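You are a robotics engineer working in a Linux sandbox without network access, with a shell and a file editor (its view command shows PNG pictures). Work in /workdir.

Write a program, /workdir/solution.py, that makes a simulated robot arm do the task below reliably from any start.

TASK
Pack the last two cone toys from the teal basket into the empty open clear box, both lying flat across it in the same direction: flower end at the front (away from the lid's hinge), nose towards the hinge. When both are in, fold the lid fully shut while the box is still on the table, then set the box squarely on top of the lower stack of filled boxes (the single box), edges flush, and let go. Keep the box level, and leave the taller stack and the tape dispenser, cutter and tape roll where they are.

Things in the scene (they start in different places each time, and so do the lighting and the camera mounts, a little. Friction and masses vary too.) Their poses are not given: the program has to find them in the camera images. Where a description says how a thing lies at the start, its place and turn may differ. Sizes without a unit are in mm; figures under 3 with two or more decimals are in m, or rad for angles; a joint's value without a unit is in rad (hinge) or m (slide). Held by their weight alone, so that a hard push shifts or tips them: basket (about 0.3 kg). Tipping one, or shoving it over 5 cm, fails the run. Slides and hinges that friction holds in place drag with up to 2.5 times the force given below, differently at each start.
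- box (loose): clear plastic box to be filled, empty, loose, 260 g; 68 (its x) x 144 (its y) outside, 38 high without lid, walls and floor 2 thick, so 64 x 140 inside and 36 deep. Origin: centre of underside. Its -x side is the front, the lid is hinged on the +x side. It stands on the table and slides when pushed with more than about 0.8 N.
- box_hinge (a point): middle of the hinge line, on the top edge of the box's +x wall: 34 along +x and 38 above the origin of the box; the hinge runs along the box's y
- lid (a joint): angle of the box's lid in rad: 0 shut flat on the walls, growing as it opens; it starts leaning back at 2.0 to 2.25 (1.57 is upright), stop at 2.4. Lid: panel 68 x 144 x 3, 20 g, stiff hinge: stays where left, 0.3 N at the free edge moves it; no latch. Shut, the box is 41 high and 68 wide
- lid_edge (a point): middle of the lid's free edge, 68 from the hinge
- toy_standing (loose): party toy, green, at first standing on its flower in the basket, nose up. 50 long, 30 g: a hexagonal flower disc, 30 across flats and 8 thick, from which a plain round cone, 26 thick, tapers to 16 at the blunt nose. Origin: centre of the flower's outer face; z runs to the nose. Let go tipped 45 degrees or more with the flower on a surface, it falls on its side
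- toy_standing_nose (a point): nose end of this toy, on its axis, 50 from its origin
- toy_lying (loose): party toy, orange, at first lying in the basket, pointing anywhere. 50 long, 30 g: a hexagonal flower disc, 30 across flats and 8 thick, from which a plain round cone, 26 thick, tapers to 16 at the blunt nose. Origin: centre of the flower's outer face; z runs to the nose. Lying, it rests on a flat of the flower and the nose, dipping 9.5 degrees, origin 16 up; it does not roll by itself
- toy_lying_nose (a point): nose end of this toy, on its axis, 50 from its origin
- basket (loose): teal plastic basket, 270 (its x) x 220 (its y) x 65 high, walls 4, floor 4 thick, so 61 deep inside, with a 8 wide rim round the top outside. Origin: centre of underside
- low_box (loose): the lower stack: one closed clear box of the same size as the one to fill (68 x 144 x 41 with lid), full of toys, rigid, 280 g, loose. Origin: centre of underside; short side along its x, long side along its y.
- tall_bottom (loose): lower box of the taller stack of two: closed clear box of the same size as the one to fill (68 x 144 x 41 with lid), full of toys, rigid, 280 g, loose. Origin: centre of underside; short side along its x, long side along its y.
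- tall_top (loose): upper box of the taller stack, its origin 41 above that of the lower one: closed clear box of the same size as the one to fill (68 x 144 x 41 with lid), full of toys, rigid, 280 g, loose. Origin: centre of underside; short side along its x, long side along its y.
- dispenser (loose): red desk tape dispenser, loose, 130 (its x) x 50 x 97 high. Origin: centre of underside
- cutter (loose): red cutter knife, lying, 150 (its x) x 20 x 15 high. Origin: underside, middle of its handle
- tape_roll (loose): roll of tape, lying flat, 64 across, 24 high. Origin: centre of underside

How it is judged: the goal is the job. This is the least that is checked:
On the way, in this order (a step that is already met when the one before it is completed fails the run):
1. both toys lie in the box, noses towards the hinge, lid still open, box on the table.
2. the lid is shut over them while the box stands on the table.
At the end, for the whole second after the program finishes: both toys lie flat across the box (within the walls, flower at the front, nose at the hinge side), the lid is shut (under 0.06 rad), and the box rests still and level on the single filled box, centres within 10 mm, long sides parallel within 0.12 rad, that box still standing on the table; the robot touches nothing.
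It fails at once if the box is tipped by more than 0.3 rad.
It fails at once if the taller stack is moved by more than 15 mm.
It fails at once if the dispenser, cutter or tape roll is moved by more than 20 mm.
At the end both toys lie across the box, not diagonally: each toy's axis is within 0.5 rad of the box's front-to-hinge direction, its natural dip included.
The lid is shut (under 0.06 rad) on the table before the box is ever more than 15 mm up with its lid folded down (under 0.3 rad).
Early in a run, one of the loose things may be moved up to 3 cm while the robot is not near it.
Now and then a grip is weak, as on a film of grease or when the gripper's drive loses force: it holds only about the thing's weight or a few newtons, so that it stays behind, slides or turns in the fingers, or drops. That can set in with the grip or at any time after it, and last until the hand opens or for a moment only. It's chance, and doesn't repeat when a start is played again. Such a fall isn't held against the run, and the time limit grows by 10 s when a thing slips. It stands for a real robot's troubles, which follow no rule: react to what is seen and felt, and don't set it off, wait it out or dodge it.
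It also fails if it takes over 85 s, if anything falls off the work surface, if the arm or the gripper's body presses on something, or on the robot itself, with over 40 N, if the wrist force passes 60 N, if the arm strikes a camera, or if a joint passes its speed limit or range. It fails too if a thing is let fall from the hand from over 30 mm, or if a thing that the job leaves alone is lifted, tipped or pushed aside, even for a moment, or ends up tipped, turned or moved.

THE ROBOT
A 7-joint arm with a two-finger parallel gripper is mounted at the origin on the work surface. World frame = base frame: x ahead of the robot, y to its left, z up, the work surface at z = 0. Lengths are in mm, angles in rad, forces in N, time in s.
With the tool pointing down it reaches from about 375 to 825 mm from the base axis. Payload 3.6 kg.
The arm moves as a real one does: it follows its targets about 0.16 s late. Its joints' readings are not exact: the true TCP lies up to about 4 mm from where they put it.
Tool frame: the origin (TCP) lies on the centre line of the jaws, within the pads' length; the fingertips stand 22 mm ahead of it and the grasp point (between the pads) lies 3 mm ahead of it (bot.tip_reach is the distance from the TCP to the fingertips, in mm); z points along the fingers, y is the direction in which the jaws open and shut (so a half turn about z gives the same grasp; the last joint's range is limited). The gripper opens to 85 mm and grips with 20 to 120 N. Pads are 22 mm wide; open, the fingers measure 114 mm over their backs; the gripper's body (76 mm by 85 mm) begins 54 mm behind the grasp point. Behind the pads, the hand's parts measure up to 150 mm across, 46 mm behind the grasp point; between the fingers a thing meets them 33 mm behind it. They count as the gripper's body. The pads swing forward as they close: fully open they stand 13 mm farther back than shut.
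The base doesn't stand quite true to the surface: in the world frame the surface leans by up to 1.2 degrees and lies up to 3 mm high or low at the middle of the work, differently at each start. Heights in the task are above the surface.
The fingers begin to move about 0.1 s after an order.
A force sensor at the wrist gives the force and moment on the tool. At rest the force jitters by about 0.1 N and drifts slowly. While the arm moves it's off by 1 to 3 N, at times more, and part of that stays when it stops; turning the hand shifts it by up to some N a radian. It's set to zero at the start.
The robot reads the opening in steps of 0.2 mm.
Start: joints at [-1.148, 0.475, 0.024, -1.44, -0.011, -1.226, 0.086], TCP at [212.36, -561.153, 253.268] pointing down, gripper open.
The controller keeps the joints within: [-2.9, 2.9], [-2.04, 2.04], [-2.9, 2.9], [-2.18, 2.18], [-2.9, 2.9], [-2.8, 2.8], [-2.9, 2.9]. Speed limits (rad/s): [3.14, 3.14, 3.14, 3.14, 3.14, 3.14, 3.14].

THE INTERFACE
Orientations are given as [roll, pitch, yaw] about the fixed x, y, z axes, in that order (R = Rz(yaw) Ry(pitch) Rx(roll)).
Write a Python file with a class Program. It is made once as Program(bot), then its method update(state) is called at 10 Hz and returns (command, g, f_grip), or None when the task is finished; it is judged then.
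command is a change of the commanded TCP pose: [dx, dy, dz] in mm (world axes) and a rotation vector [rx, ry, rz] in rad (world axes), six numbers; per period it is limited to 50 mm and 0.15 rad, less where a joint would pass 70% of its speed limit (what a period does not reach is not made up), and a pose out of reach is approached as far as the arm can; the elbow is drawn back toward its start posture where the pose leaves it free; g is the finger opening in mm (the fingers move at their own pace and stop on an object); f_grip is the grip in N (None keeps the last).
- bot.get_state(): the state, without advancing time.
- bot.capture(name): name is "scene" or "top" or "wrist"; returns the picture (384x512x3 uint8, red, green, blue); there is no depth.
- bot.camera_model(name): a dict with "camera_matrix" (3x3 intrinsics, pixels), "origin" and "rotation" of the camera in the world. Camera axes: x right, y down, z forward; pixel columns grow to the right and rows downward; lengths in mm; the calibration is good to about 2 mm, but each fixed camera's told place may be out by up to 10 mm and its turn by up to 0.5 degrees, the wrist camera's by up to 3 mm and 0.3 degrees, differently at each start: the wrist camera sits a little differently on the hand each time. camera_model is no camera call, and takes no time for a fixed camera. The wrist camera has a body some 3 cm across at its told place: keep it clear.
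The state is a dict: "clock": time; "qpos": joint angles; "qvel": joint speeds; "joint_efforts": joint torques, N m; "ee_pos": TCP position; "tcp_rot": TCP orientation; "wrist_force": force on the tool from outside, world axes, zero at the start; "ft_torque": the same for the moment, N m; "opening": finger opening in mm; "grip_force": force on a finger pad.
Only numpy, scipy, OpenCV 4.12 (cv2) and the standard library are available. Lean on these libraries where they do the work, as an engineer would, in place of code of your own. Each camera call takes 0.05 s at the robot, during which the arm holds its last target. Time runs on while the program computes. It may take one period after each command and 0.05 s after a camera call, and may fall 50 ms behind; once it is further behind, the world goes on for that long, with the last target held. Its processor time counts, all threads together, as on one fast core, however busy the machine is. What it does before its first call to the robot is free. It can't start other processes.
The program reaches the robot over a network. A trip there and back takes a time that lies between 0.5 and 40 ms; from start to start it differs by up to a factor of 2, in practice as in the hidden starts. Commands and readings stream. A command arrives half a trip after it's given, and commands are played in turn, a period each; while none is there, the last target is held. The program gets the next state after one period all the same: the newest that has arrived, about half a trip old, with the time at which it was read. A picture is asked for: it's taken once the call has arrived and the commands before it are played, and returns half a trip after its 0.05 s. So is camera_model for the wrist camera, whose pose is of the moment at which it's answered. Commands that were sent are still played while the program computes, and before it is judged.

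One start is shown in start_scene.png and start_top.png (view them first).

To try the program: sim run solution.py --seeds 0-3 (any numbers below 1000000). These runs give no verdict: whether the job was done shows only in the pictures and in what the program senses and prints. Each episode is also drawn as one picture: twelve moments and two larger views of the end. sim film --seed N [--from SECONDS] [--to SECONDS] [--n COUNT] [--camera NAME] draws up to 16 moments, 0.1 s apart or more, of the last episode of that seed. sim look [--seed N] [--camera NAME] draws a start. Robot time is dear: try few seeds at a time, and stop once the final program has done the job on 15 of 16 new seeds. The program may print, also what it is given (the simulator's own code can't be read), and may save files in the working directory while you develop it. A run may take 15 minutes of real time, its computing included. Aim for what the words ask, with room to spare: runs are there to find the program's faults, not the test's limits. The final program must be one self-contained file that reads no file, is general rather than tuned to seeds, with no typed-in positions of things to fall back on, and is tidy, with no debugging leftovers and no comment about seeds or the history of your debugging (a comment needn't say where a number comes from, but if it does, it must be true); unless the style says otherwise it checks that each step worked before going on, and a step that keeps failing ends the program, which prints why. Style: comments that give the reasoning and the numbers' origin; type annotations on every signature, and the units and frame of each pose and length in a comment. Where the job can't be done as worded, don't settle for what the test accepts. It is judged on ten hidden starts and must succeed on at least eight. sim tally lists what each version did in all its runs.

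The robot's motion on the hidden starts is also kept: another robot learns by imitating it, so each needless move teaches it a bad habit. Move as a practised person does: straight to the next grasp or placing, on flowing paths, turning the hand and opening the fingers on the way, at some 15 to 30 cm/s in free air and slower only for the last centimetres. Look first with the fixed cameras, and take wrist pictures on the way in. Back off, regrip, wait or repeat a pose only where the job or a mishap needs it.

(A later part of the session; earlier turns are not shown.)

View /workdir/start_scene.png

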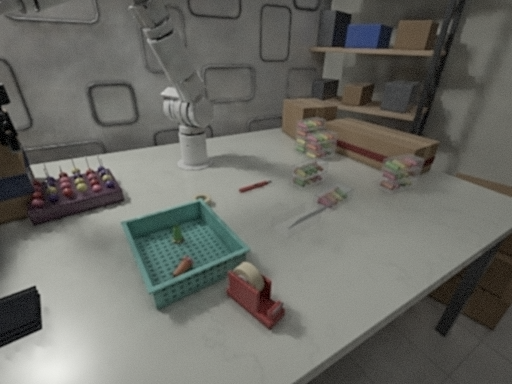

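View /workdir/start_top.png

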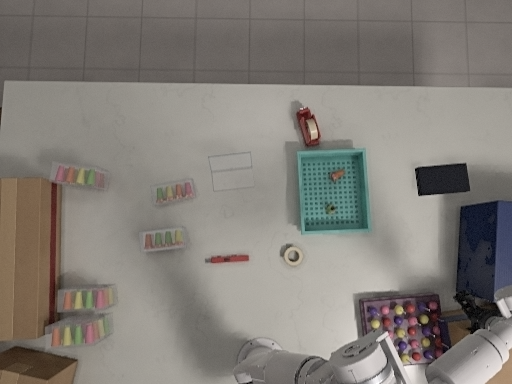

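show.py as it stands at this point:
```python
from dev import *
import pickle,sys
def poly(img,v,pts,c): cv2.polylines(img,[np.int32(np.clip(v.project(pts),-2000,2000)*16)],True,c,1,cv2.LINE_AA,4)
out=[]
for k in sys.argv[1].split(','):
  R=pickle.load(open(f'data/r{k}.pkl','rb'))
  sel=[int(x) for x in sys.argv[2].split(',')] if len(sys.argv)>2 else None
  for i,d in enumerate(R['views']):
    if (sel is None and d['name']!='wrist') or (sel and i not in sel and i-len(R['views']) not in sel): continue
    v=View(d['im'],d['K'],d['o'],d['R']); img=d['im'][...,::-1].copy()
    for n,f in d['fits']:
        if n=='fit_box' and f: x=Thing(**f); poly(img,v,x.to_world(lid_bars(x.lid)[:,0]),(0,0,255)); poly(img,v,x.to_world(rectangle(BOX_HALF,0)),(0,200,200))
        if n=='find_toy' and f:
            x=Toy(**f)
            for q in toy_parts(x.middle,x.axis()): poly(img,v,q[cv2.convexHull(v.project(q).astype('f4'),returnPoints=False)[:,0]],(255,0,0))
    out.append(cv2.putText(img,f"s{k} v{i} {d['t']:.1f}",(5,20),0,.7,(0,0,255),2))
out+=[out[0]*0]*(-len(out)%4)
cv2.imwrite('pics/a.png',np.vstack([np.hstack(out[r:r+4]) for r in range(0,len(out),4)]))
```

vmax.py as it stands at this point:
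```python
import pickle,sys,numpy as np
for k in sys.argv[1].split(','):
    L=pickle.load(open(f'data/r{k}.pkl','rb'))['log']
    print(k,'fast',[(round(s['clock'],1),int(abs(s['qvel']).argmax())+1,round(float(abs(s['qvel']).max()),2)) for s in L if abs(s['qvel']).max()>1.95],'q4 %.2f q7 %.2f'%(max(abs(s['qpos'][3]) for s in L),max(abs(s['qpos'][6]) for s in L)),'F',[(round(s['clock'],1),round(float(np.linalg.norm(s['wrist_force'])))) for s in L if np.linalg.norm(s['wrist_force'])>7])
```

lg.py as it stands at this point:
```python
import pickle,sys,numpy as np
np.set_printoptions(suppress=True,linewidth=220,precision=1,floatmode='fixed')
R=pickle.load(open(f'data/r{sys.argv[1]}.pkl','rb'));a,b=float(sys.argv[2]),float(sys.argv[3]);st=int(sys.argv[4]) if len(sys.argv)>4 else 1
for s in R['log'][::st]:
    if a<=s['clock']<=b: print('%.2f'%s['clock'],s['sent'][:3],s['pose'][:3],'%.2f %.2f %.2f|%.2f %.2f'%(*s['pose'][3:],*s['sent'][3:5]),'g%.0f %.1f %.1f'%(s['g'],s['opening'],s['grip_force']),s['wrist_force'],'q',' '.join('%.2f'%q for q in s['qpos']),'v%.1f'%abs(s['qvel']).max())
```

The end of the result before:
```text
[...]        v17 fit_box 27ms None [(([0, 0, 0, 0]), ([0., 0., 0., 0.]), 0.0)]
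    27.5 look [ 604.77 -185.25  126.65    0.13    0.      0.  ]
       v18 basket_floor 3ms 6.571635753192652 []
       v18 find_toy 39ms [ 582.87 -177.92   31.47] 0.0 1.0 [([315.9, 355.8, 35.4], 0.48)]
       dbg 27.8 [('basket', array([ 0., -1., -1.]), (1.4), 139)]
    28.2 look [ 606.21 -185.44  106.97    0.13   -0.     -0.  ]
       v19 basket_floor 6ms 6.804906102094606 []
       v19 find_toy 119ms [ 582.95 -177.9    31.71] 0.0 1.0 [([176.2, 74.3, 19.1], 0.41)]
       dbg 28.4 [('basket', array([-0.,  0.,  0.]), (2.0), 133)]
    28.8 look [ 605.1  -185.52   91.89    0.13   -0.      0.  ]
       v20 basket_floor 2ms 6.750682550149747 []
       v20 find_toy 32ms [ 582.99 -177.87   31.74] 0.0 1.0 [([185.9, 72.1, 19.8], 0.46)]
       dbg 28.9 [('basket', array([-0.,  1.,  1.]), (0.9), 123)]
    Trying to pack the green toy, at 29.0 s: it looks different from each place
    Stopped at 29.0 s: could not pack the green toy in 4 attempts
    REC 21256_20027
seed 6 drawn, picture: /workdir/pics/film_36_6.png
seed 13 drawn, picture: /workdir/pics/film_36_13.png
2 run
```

```bash
cd /workdir; python3 show.py 6,13 3,4,5,9; python3 vmax.py 6,13; python3 lg.py 6 9.5 16 2 | cut -c1-150
```

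View /workdir/pics/a.png

```text
6 fast [] q4 2.13 q7 2.53 F [(26.1, 7), (26.2, 23), (26.3, 39)]
13 fast [] q4 1.99 q7 2.19 F []
9.67 [ 467.0 -161.1  130.9] [ 474.8 -150.9  131.6] -1.99 0.00 -0.10|-2.37 0.00 g40 40.0 0.0 [ 0.4  0.0 -0.1] q 0.14 0.62 -0.56 -1.65 0.37 -1.08 1.44 v
9.87 [ 462.4 -168.7  131.0] [ 470.1 -158.5  131.7] -2.27 0.00 -0.11|-2.65 0.00 g40 40.0 0.0 [-0.2  0.3 -0.4] q 0.12 0.62 -0.58 -1.65 0.41 -1.10 1.66 v
10.07 [ 457.9 -176.0  131.1] [ 466.9 -166.6  132.4] -2.55 0.00 -0.12|-2.92 0.00 g40 40.0 0.0 [-0.3  0.1  0.9] q 0.09 0.63 -0.60 -1.65 0.46 -1.11 1.88 
10.27 [ 455.3 -180.3  131.2] [ 462.5 -174.1  131.4] -2.82 0.00 -0.13|-3.08 0.00 g40 40.0 0.0 [ 0.1 -0.3  0.4] q 0.07 0.63 -0.62 -1.65 0.50 -1.11 2.09 
10.53 [ 454.9 -181.0  124.6] [ 456.9 -184.2  131.1] -3.06 0.00 -0.14|-3.11 0.00 g40 40.0 0.0 [ 0.3 -0.1 -0.2] q 0.03 0.62 -0.62 -1.67 0.52 -1.09 2.28 
10.73 [ 454.9 -181.0  113.5] [ 455.9 -183.8  127.0] -3.10 0.00 -0.15|-3.11 0.00 g50 40.0 0.0 [-0.1 -0.4  0.1] q 0.01 0.61 -0.59 -1.68 0.52 -1.08 2.32 
10.93 [ 454.9 -181.0  130.3] [ 455.6 -180.2  115.9] -3.11 -0.00 -0.15|-3.11 0.00 g50 50.0 0.0 [-0.4 -0.6 -0.8] q -0.01 0.60 -0.55 -1.70 0.50 -1.04 2.3
11.13 [ 454.6 -181.0  131.7] [ 454.4 -180.3  124.4] -3.11 -0.00 -0.15|-3.02 0.00 g50 50.0 0.0 [-0.1 -0.7  0.5] q -0.02 0.58 -0.51 -1.71 0.47 -1.05 2.3
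11.33 [ 454.0 -180.8  131.7] [ 453.8 -180.3  130.5] -3.05 -0.00 -0.15|-2.79 0.00 g50 50.0 0.0 [-0.0 -0.3  0.2] q -0.05 0.55 -0.47 -1.71 0.42 -1.06 2.3
11.53 [ 453.2 -180.5  131.7] [ 454.2 -180.7  131.5] -2.87 0.00 -0.14|-2.51 0.00 g50 50.0 0.0 [ 0.2 -0.3  0.7] q -0.08 0.54 -0.40 -1.71 0.36 -1.06 2.23
11.73 [ 452.4 -180.2  131.7] [ 454.9 -180.9  132.5] -2.60 0.00 -0.13|-2.23 0.00 g50 50.0 0.0 [ 0.3  0.1 -0.3] q -0.11 0.52 -0.33 -1.71 0.27 -1.06 2.05
11.93 [ 451.6 -180.0  131.7] [ 453.8 -180.5  132.6] -2.32 0.00 -0.12|-1.94 0.00 g50 50.0 0.0 [ 0.6 -0.8  0.4] q -0.14 0.50 -0.25 -1.72 0.19 -1.05 1.84
12.13 [ 450.8 -179.7  131.7] [ 453.0 -180.3  132.7] -2.04 0.00 -0.11|-1.66 0.00 g50 50.0 0.0 [ 0.5 -0.2  0.2] q -0.16 0.48 -0.19 -1.75 0.12 -1.04 1.64
12.33 [ 450.0 -179.5  131.7] [ 452.3 -180.0  132.7] -1.76 0.00 -0.10|-1.38 0.00 g50 50.0 0.0 [ 0.7 -0.4  0.2] q -0.19 0.46 -0.12 -1.78 0.05 -1.02 1.42
12.53 [ 449.2 -179.2  131.7] [ 451.7 -179.5  132.8] -1.47 0.00 -0.10|-1.10 0.00 g50 50.0 0.0 [-0.3 -0.1  0.5] q -0.21 0.44 -0.07 -1.81 -0.01 -0.99 1.2
12.73 [ 448.4 -179.0  131.7] [ 451.2 -178.6  132.9] -1.19 -0.00 -0.09|-0.82 0.00 g50 50.0 0.0 [-1.0 -0.4  0.0] q -0.24 0.41 -0.02 -1.84 -0.05 -0.96 0.
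12.93 [ 447.6 -178.7  131.7] [ 450.4 -178.4  132.9] -0.91 -0.00 -0.08|-0.53 0.00 g50 50.0 0.0 [0.1 0.2 0.5] q -0.26 0.39 0.03 -1.88 -0.09 -0.92 0.73 v
13.13 [ 446.8 -178.4  131.7] [ 449.6 -178.2  133.0] -0.62 -0.00 -0.07|-0.25 0.00 g50 50.0 0.0 [0.8 0.6 0.2] q -0.30 0.37 0.08 -1.91 -0.12 -0.89 0.47 v
13.33 [ 446.0 -178.2  131.7] [ 448.8 -177.9  133.0] -0.34 -0.00 -0.06|0.03 0.00 g50 50.0 0.0 [ 0.0 -0.9 -0.1] q -0.34 0.35 0.12 -1.94 -0.13 -0.87 0.21
13.53 [ 445.2 -177.9  131.7] [ 447.9 -177.7  133.1] -0.06 -0.00 -0.05|0.31 0.00 g50 50.0 0.0 [-0.5  0.2 -0.5] q -0.38 0.34 0.16 -1.96 -0.14 -0.85 -0.0
13.73 [ 444.4 -177.7  131.7] [ 445.8 -177.5  133.1] 0.22 0.00 -0.04|0.60 0.00 g50 50.0 0.0 [ 0.0 -0.3 -0.2] q -0.42 0.32 0.20 -1.97 -0.14 -0.84 -0.36 
13.93 [ 443.6 -177.4  131.7] [ 445.1 -177.8  133.3] 0.51 0.00 -0.04|0.88 0.00 g50 50.0 0.0 [-0.7 -0.1 -0.5] q -0.46 0.32 0.24 -1.98 -0.14 -0.84 -0.64 
14.13 [ 442.8 -177.2  131.7] [ 445.0 -177.7  133.3] 0.79 0.00 -0.03|1.16 0.00 g50 50.0 0.0 [-0.8 -0.3  0.5] q -0.50 0.31 0.28 -1.99 -0.14 -0.84 -0.93 
14.33 [ 442.0 -176.9  131.7] [ 443.5 -178.7  133.3] 1.07 0.00 -0.02|1.43 0.00 g50 50.0 0.0 [-0.5  0.2 -0.0] q -0.53 0.31 0.31 -1.99 -0.14 -0.84 -1.21 
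14.53 [ 441.5 -176.8  131.7] [ 441.4 -180.5  133.3] 1.33 0.00 -0.01|1.59 0.00 g50 50.0 0.0 [-0.7 -0.8  0.0] q -0.56 0.31 0.33 -1.99 -0.14 -0.85 -1.48 
14.80 [ 441.5 -176.7  125.1] [ 439.3 -181.2  133.4] 1.56 0.00 -0.00|1.62 0.00 g50 50.0 0.0 [-0.5 -0.4  0.2] q -0.57 0.31 0.35 -1.99 -0.14 -0.86 -1.71 
15.00 [ 442.1 -181.3   96.4] [ 440.3 -181.1  130.6] 1.61 0.00 -0.00|1.63 0.00 g50 50.0 0.0 [-0.9 -0.9  0.7] q -0.56 0.32 0.33 -1.99 -0.14 -0.85 -1.76 
15.20 [ 442.3 -182.3   56.8] [ 443.2 -178.7  107.7] 1.62 0.00 -0.00|1.63 0.00 g50 50.0 0.0 [ 0.4 -0.2  0.3] q -0.52 0.36 0.30 -2.00 -0.14 -0.80 -1.77 
15.40 [ 442.3 -182.3   23.8] [ 444.8 -178.8   71.1] 1.63 -0.00 -0.00|1.63 0.00 g50 50.0 0.0 [-0.3  0.1 -0.2] q -0.49 0.42 0.26 -2.03 -0.16 -0.71 -1.77
15.60 [ 442.3 -182.3   16.9] [ 444.6 -179.0   35.5] 1.63 -0.00 -0.00|1.63 0.00 g50 50.0 0.0 [-0.0 -0.2 -1.1] q -0.46 0.49 0.22 -2.05 -0.17 -0.62 -1.76
15.80 [ 442.3 -182.3   16.9] [ 443.5 -180.8   19.7] 1.63 0.00 -0.00|1.63 0.00 g50 50.0 0.0 [-0.0 -0.8 -0.1] q -0.44 0.52 0.19 -2.05 -0.17 -0.59 -1.76 
16.00 [ 442.3 -182.3   16.9] [ 440.9 -181.2   16.8] 1.63 -0.00 0.00|1.63 0.00 g0 50.0 0.0 [-0.2 -0.9  0.0] q -0.42 0.53 0.17 -2.05 -0.15 -0.58 -1.78 v
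```

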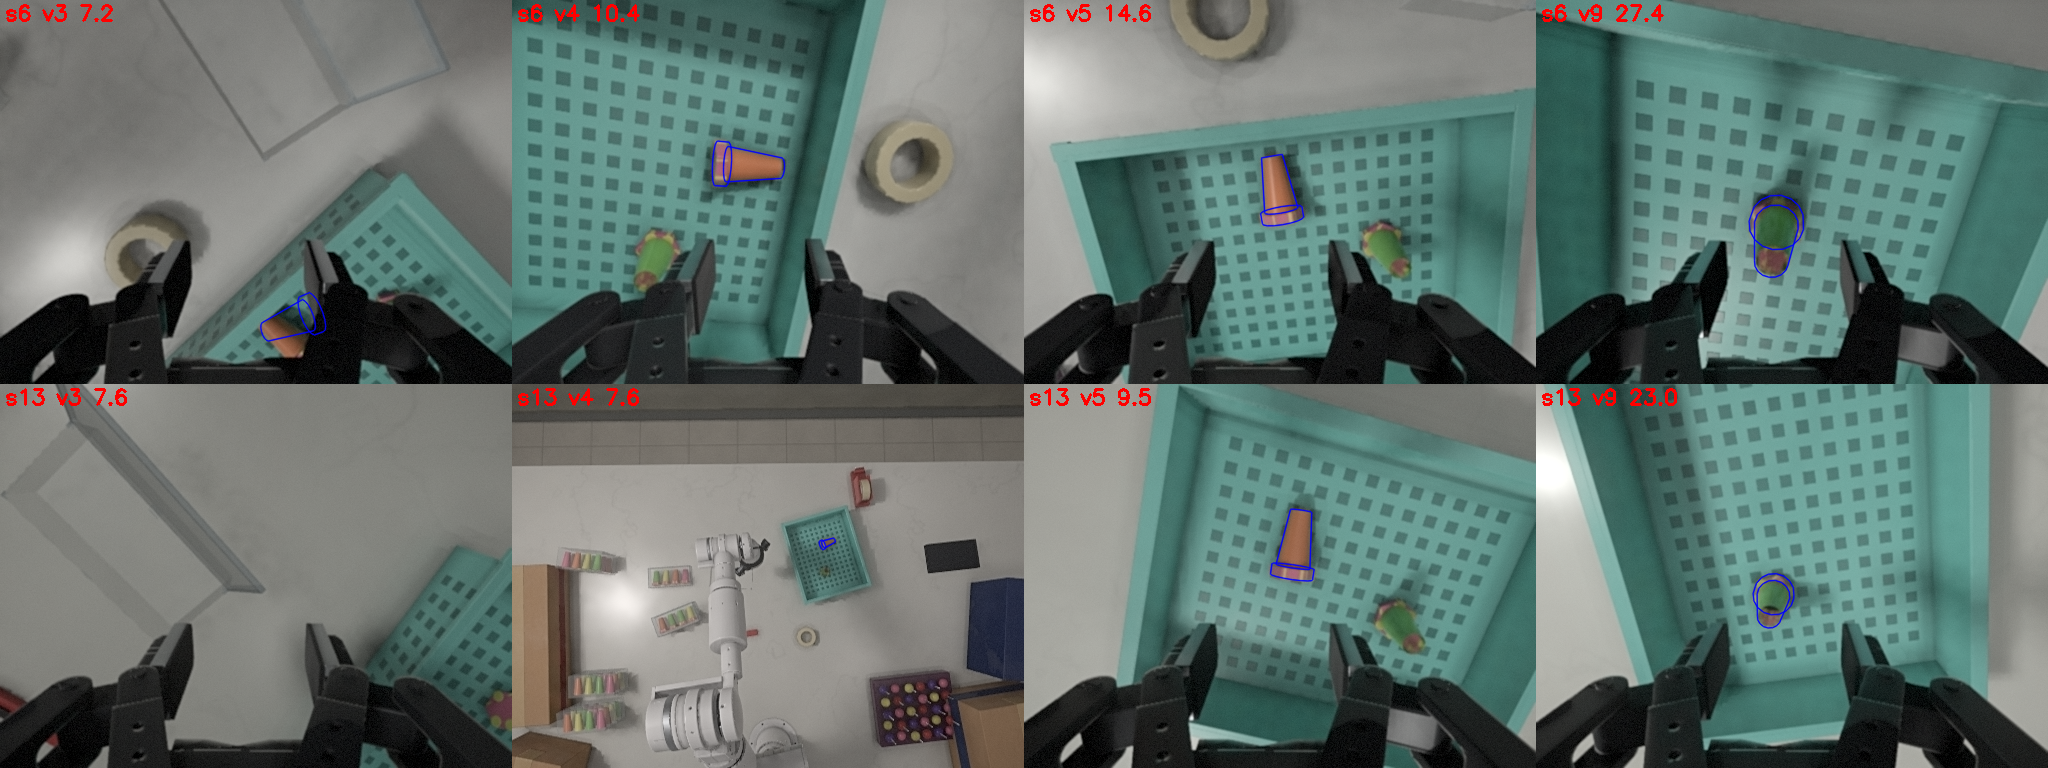

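```bash
cd /workdir; python3 lg.py 6 24.2 27.4 | cut -c1-120; python3 lg.py 31 12.3 16.3 | cut -c1-120
```

```text
24.20 [ 524.3 -238.4   29.2] [ 524.5 -238.6   29.5] 0.17 -0.50 -0.00|0.17 -0.50 g0 20.9 24.4 [-0.8 -0.4  3.2] q -0.78 0.
24.30 [ 524.3 -238.4   29.9] [ 524.5 -238.6   29.5] 0.17 -0.50 -0.00|0.17 -0.50 g0 20.9 24.3 [-0.7 -0.5  3.2] q -0.78 0.
24.40 [ 524.3 -238.4   35.2] [ 524.5 -238.7   29.5] 0.17 -0.50 -0.00|0.17 -0.50 g0 20.2 24.3 [-1.0 -0.4  4.4] q -0.78 0.
24.50 [ 524.3 -238.4   43.2] [ 524.5 -238.7   29.5] 0.17 -0.50 -0.00|0.17 -0.50 g0 20.2 24.3 [-1.3 -0.7  4.2] q -0.78 0.
24.60 [ 523.9 -238.4   48.4] [ 523.0 -237.4   29.9] 0.17 -0.50 0.01|0.17 -0.48 g0 20.2 24.2 [-0.7  1.1 -0.8] q -0.78 0.5
24.70 [ 522.8 -238.5   49.2] [ 521.3 -236.7   34.7] 0.17 -0.49 0.01|0.17 -0.45 g0 20.2 24.2 [-1.3 -0.2 -0.8] q -0.77 0.5
24.80 [ 521.0 -238.7   49.2] [ 521.9 -237.7   41.7] 0.17 -0.49 0.01|0.17 -0.39 g0 20.2 24.2 [-1.1 -0.6 -0.0] q -0.75 0.5
24.90 [ 518.7 -238.9   49.3] [ 521.3 -237.8   45.1] 0.17 -0.46 0.01|0.17 -0.31 g0 20.2 24.2 [-0.2  0.2 -0.5] q -0.70 0.5
25.00 [ 516.2 -239.2   49.3] [ 520.8 -237.9   48.3] 0.17 -0.42 0.01|0.17 -0.23 g0 20.2 24.2 [-0.4 -0.6 -0.2] q -0.62 0.5
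25.10 [ 513.7 -239.4   49.4] [ 519.8 -237.0   49.2] 0.17 -0.36 0.01|0.17 -0.14 g0 20.2 24.2 [-0.2  0.3 -0.4] q -0.53 0.5
25.20 [ 511.1 -239.6   49.4] [ 519.5 -233.6   49.2] 0.18 -0.29 0.01|0.17 -0.06 g0 20.2 24.2 [-0.4  0.6 -0.2] q -0.44 0.5
25.30 [ 508.6 -239.9   49.5] [ 518.7 -230.1   49.2] 0.18 -0.21 0.01|0.17 0.03 g0 20.2 24.2 [0.3 1.4 0.0] q -0.36 0.58 -0
25.40 [ 506.1 -240.1   49.5] [ 516.0 -230.9   49.3] 0.18 -0.12 0.01|0.17 0.11 g0 30.9 0.0 [-0.5 -0.1  0.1] q -0.30 0.60 
25.50 [ 503.6 -240.4   49.6] [ 513.3 -231.4   49.3] 0.18 -0.04 0.01|0.17 0.19 g0 35.0 0.0 [-0.5 -0.2  0.2] q -0.26 0.64 
25.60 [ 501.1 -240.6   49.7] [ 510.8 -231.9   49.4] 0.18 0.05 0.01|0.17 0.28 g0 35.0 0.0 [-0.6 -0.5  0.1] q -0.22 0.67 -
25.70 [ 498.6 -240.8   49.7] [ 509.4 -232.9   49.3] 0.18 0.13 0.01|0.17 0.36 g0 35.0 0.0 [-0.9  0.2  0.7] q -0.20 0.71 -
25.80 [ 496.2 -241.1   49.4] [ 506.7 -233.3   49.2] 0.18 0.21 0.01|0.17 0.44 g0 24.0 0.0 [-0.0  0.5  0.3] q -0.18 0.74 -
25.90 [ 494.5 -241.2   47.0] [ 504.3 -234.1   49.5] 0.18 0.29 0.00|0.17 0.50 g0 16.1 24.3 [0.2 0.1 1.9] q -0.17 0.78 -0.
26.00 [ 493.4 -241.3   42.3] [ 501.5 -235.8   49.8] 0.18 0.37 0.00|0.17 0.53 g0 16.1 24.8 [ 0.8 -0.1  4.2] q -0.16 0.82 
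26.10 [ 492.9 -241.4   37.7] [ 499.9 -236.3   49.0] 0.18 0.44 0.00|0.17 0.55 g0 16.3 21.8 [1.2 0.0 7.2] q -0.16 0.86 -0.
26.20 [ 497.7 -237.0   48.9] [ 497.7 -237.0   47.9] 0.18 0.50 -0.00|0.18 0.50 g50 16.3 26.1 [ 4.2  3.6 22.8] q -0.15 0.8
26.30 [ 497.7 -237.0   48.9] [ 497.1 -237.9   47.6] 0.18 0.53 -0.00|0.18 0.50 g50 16.3 28.3 [ 3.7  6.1 38.2] q -0.15 0.9
26.40 [ 497.7 -237.0   48.9] [ 499.2 -235.0   43.3] 0.19 0.51 0.00|0.18 0.50 g50 27.2 0.0 [-1.3  0.6 -1.8] q -0.15 0.90 
26.50 [ 498.0 -237.1   49.4] [ 499.9 -233.8   46.0] 0.19 0.50 0.00|0.18 0.48 g50 42.0 0.0 [-0.7 -0.0  0.2] q -0.16 0.89 
26.60 [ 498.6 -237.2   50.7] [ 500.0 -233.0   47.3] 0.19 0.50 0.00|0.18 0.44 g50 50.0 0.0 [-0.4  0.1  0.2] q -0.16 0.88 
26.70 [ 499.6 -237.5   52.8] [ 499.5 -234.0   47.9] 0.19 0.49 0.00|0.18 0.38 g50 50.0 0.0 [-0.1  0.3  0.3] q -0.16 0.87 
26.80 [ 501.0 -237.9   55.6] [ 499.2 -236.2   49.2] 0.18 0.46 -0.00|0.18 0.29 g50 50.0 0.0 [-0.2 -0.2  0.1] q -0.17 0.86
26.90 [ 502.4 -238.3   58.6] [ 499.8 -236.9   50.8] 0.18 0.41 -0.00|0.18 0.20 g50 50.0 0.0 [-0.5 -0.0 -0.3] q -0.18 0.83
27.00 [ 503.8 -238.6   61.3] [ 500.8 -237.3   53.1] 0.18 0.34 -0.00|0.17 0.12 g50 50.0 0.0 [-0.3  0.1 -0.6] q -0.20 0.79
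27.10 [ 504.8 -238.9   63.5] [ 502.1 -237.8   56.0] 0.18 0.26 0.00|0.17 0.06 g50 50.0 0.0 [-0.5  0.8 -0.1] q -0.22 0.74 
27.20 [ 505.4 -239.1   64.7] [ 503.4 -238.3   59.1] 0.18 0.18 0.00|0.17 0.02 g50 50.0 0.0 [-1.0 -0.5 -0.1] q -0.24 0.69 
27.30 [ 505.7 -239.2   65.3] [ 504.2 -239.3   61.9] 0.18 0.11 0.00|0.17 0.00 g50 50.0 0.0 [-0.5  0.0  0.9] q -0.26 0.66 
27.40 [ 505.7 -239.2   65.3] [ 504.0 -241.7   64.0] 0.17 0.05 -0.00|0.17 0.00 g50 50.0 0.0 [-0.7  0.4 -0.1] q -0.29 0.63
12.32 [ 423.9 -347.9   22.9] [ 424.9 -346.7   23.3] 0.07 -0.50 -0.00|0.06 -0.50 g0 39.2 0.0 [-0.0 -0.4 -0.6] q -1.16 0.5
12.42 [ 423.9 -347.9   22.9] [ 424.3 -347.0   22.9] 0.07 -0.50 -0.00|0.06 -0.50 g0 24.2 0.0 [-0.2  0.2 -0.6] q -1.16 0.5
12.52 [ 423.9 -347.9   22.9] [ 424.2 -347.2   23.0] 0.06 -0.50 0.00|0.06 -0.50 g0 21.5 24.3 [ 0.3 -0.2  4.1] q -1.16 0.5
12.62 [ 423.9 -347.9   23.6] [ 424.0 -347.2   23.0] 0.06 -0.50 -0.00|0.06 -0.50 g0 21.5 24.5 [1.1 0.1 5.8] q -1.16 0.54 
12.72 [ 423.9 -347.9   28.9] [ 423.9 -347.2   23.0] 0.06 -0.50 0.00|0.06 -0.50 g0 21.5 24.5 [ 0.8 -0.2  5.3] q -1.16 0.5
12.82 [ 423.9 -347.9   36.9] [ 423.8 -347.2   23.0] 0.06 -0.50 0.00|0.06 -0.50 g0 21.5 24.5 [ 0.7 -0.1  5.3] q -1.16 0.5
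12.92 [ 424.2 -347.9   42.1] [ 422.4 -346.5   23.4] 0.06 -0.50 0.00|0.06 -0.48 g0 21.3 24.2 [-0.5 -0.4 -1.3] q -1.15 0.5
13.02 [ 424.8 -348.0   42.9] [ 422.0 -345.9   29.0] 0.06 -0.49 0.01|0.06 -0.45 g0 21.3 24.2 [-0.8 -0.0 -0.7] q -1.14 0.5
13.12 [ 425.8 -348.2   42.9] [ 422.1 -347.9   35.9] 0.06 -0.49 0.01|0.06 -0.39 g0 21.3 24.2 [-0.7 -0.4  0.0] q -1.12 0.5
13.22 [ 427.1 -348.4   43.0] [ 420.2 -351.0   39.2] 0.05 -0.46 0.00|0.06 -0.31 g0 21.3 24.2 [-2.4 -1.1 -0.5] q -1.07 0.5
13.32 [ 428.5 -348.6   43.0] [ 421.9 -350.1   41.1] 0.05 -0.42 0.01|0.06 -0.23 g0 21.3 24.2 [-1.0  0.1 -2.0] q -0.99 0.5
13.42 [ 430.0 -348.9   43.0] [ 424.2 -350.0   43.0] 0.05 -0.36 0.01|0.06 -0.14 g0 21.3 24.2 [-1.3 -0.5 -0.6] q -0.89 0.5
13.52 [ 431.4 -349.1   43.1] [ 428.1 -347.7   43.3] 0.05 -0.29 0.01|0.06 -0.06 g0 21.3 24.2 [-0.3 -1.0 -0.4] q -0.78 0.5
13.62 [ 432.8 -349.3   43.1] [ 432.8 -343.6   43.2] 0.06 -0.21 0.01|0.06 0.03 g0 21.3 24.2 [1.6 2.6 0.0] q -0.68 0.56 -0
13.72 [ 434.3 -349.6   43.2] [ 433.7 -344.3   43.2] 0.06 -0.13 0.01|0.06 0.11 g0 21.3 24.2 [-0.3  0.5 -0.7] q -0.60 0.59
13.82 [ 435.7 -349.8   43.2] [ 435.1 -344.5   43.2] 0.06 -0.04 0.01|0.06 0.19 g0 21.3 24.2 [-0.1 -0.2 -0.7] q -0.54 0.62
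13.92 [ 437.1 -350.0   43.3] [ 437.0 -345.3   43.1] 0.06 0.04 0.01|0.06 0.28 g0 21.3 24.2 [-0.6 -0.2 -0.8] q -0.49 0.66 
14.02 [ 438.6 -350.3   43.3] [ 438.8 -345.9   43.0] 0.06 0.12 0.01|0.06 0.36 g0 21.3 24.2 [-0.8  0.3 -0.4] q -0.45 0.70 
14.12 [ 439.9 -350.5   43.0] [ 440.1 -346.2   42.9] 0.07 0.21 0.01|0.06 0.44 g0 21.3 24.2 [ 0.1 -0.3 -0.5] q -0.43 0.74 
14.22 [ 440.9 -350.6   40.5] [ 441.5 -346.5   42.8] 0.07 0.29 0.01|0.06 0.50 g0 21.3 24.2 [-0.5 -0.0 -0.0] q -0.40 0.78 
14.32 [ 441.5 -350.7   35.9] [ 442.6 -346.9   42.4] 0.07 0.37 0.01|0.06 0.53 g0 21.3 24.3 [0.1 0.0 0.4] q -0.39 0.83 -0.
14.42 [ 441.8 -350.8   31.2] [ 443.0 -348.1   41.3] 0.06 0.44 0.00|0.06 0.55 g0 21.3 24.3 [-0.0 -0.1 -0.5] q -0.38 0.87 
14.52 [ 441.8 -350.8   28.7] [ 443.8 -348.2   38.0] 0.06 0.49 0.00|0.06 0.55 g0 21.3 24.3 [-0.3  0.3 -0.1] q -0.37 0.90 
14.62 [ 441.8 -350.8   28.4] [ 443.9 -348.5   34.1] 0.06 0.52 0.00|0.06 0.55 g0 21.3 24.3 [ 0.3  0.6 -0.0] q -0.37 0.92 
14.72 [ 441.8 -350.8   28.4] [ 443.4 -349.0   31.0] 0.06 0.54 0.00|0.06 0.55 g0 21.3 24.3 [-0.3  0.3 -0.7] q -0.37 0.93 
14.82 [ 441.8 -350.8   28.4] [ 443.3 -349.0   29.4] 0.06 0.54 0.00|0.06 0.55 g0 21.3 24.3 [-0.1  0.1 -0.6] q -0.37 0.94 
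14.92 [ 441.8 -350.8   28.4] [ 442.9 -349.6   28.9] 0.06 0.55 -0.00|0.06 0.55 g50 21.3 24.3 [-0.1 -0.5 -0.6] q -0.37 0.9
15.02 [ 441.8 -350.8   28.4] [ 442.7 -350.2   28.7] 0.06 0.55 -0.00|0.06 0.55 g50 21.3 24.3 [-0.1 -0.6 -0.6] q -0.38 0.9
15.12 [ 441.9 -350.8   28.5] [ 442.7 -350.7   28.4] 0.06 0.55 -0.00|0.06 0.55 g50 32.2 0.0 [ 0.1 -0.6 -0.4] q -0.38 0.94
15.22 [ 442.2 -350.8   29.3] [ 442.7 -351.0   28.0] 0.06 0.55 -0.00|0.06 0.53 g50 47.0 0.0 [-0.2 -0.3 -0.4] q -0.38 0.94
15.32 [ 443.1 -350.7   31.3] [ 442.6 -351.0   27.5] 0.06 0.55 0.00|0.06 0.50 g50 50.0 0.0 [ 0.4 -0.2  0.5] q -0.38 0.94 
15.42 [ 444.5 -350.6   34.6] [ 441.7 -350.5   26.7] 0.06 0.54 0.00|0.06 0.44 g50 50.0 0.0 [-0.1  0.0 -0.7] q -0.39 0.94 
15.52 [ 446.3 -350.5   39.0] [ 442.2 -351.0   28.5] 0.06 0.52 0.00|0.06 0.36 g50 50.0 0.0 [ 0.1  0.0 -1.0] q -0.39 0.92 
15.62 [ 448.3 -350.4   43.7] [ 443.4 -351.0   31.3] 0.06 0.47 0.00|0.06 0.28 g50 50.0 0.0 [ 0.1  0.1 -0.6] q -0.40 0.89 
15.72 [ 450.3 -350.3   48.4] [ 445.0 -350.9   35.0] 0.06 0.41 0.00|0.06 0.19 g50 50.0 0.0 [ 0.3 -0.0  0.2] q -0.41 0.85 
15.82 [ 452.1 -350.1   52.7] [ 446.8 -350.9   39.4] 0.07 0.33 0.00|0.06 0.11 g50 50.0 0.0 [ 0.0 -0.9 -0.2] q -0.43 0.80 
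15.92 [ 453.5 -350.0   56.1] [ 448.7 -350.8   44.2] 0.07 0.25 0.00|0.06 0.05 g50 50.0 0.0 [-0.8 -0.3 -0.7] q -0.46 0.76 
16.02 [ 454.4 -350.0   58.1] [ 450.5 -350.8   48.9] 0.07 0.17 0.00|0.06 0.02 g50 50.0 0.0 [-0.9  0.5  0.7] q -0.48 0.71 
16.12 [ 454.7 -350.0   58.9] [ 451.9 -350.9   53.0] 0.07 0.10 0.00|0.06 0.00 g50 50.0 0.0 [-0.4  0.0 -0.1] q -0.51 0.68 
16.22 [ 454.8 -350.0   59.0] [ 452.7 -351.3   56.1] 0.07 0.05 0.00|0.06 0.00 g50 50.0 0.0 [0.0 0.1 0.0] q -0.53 0.65 -0.
```

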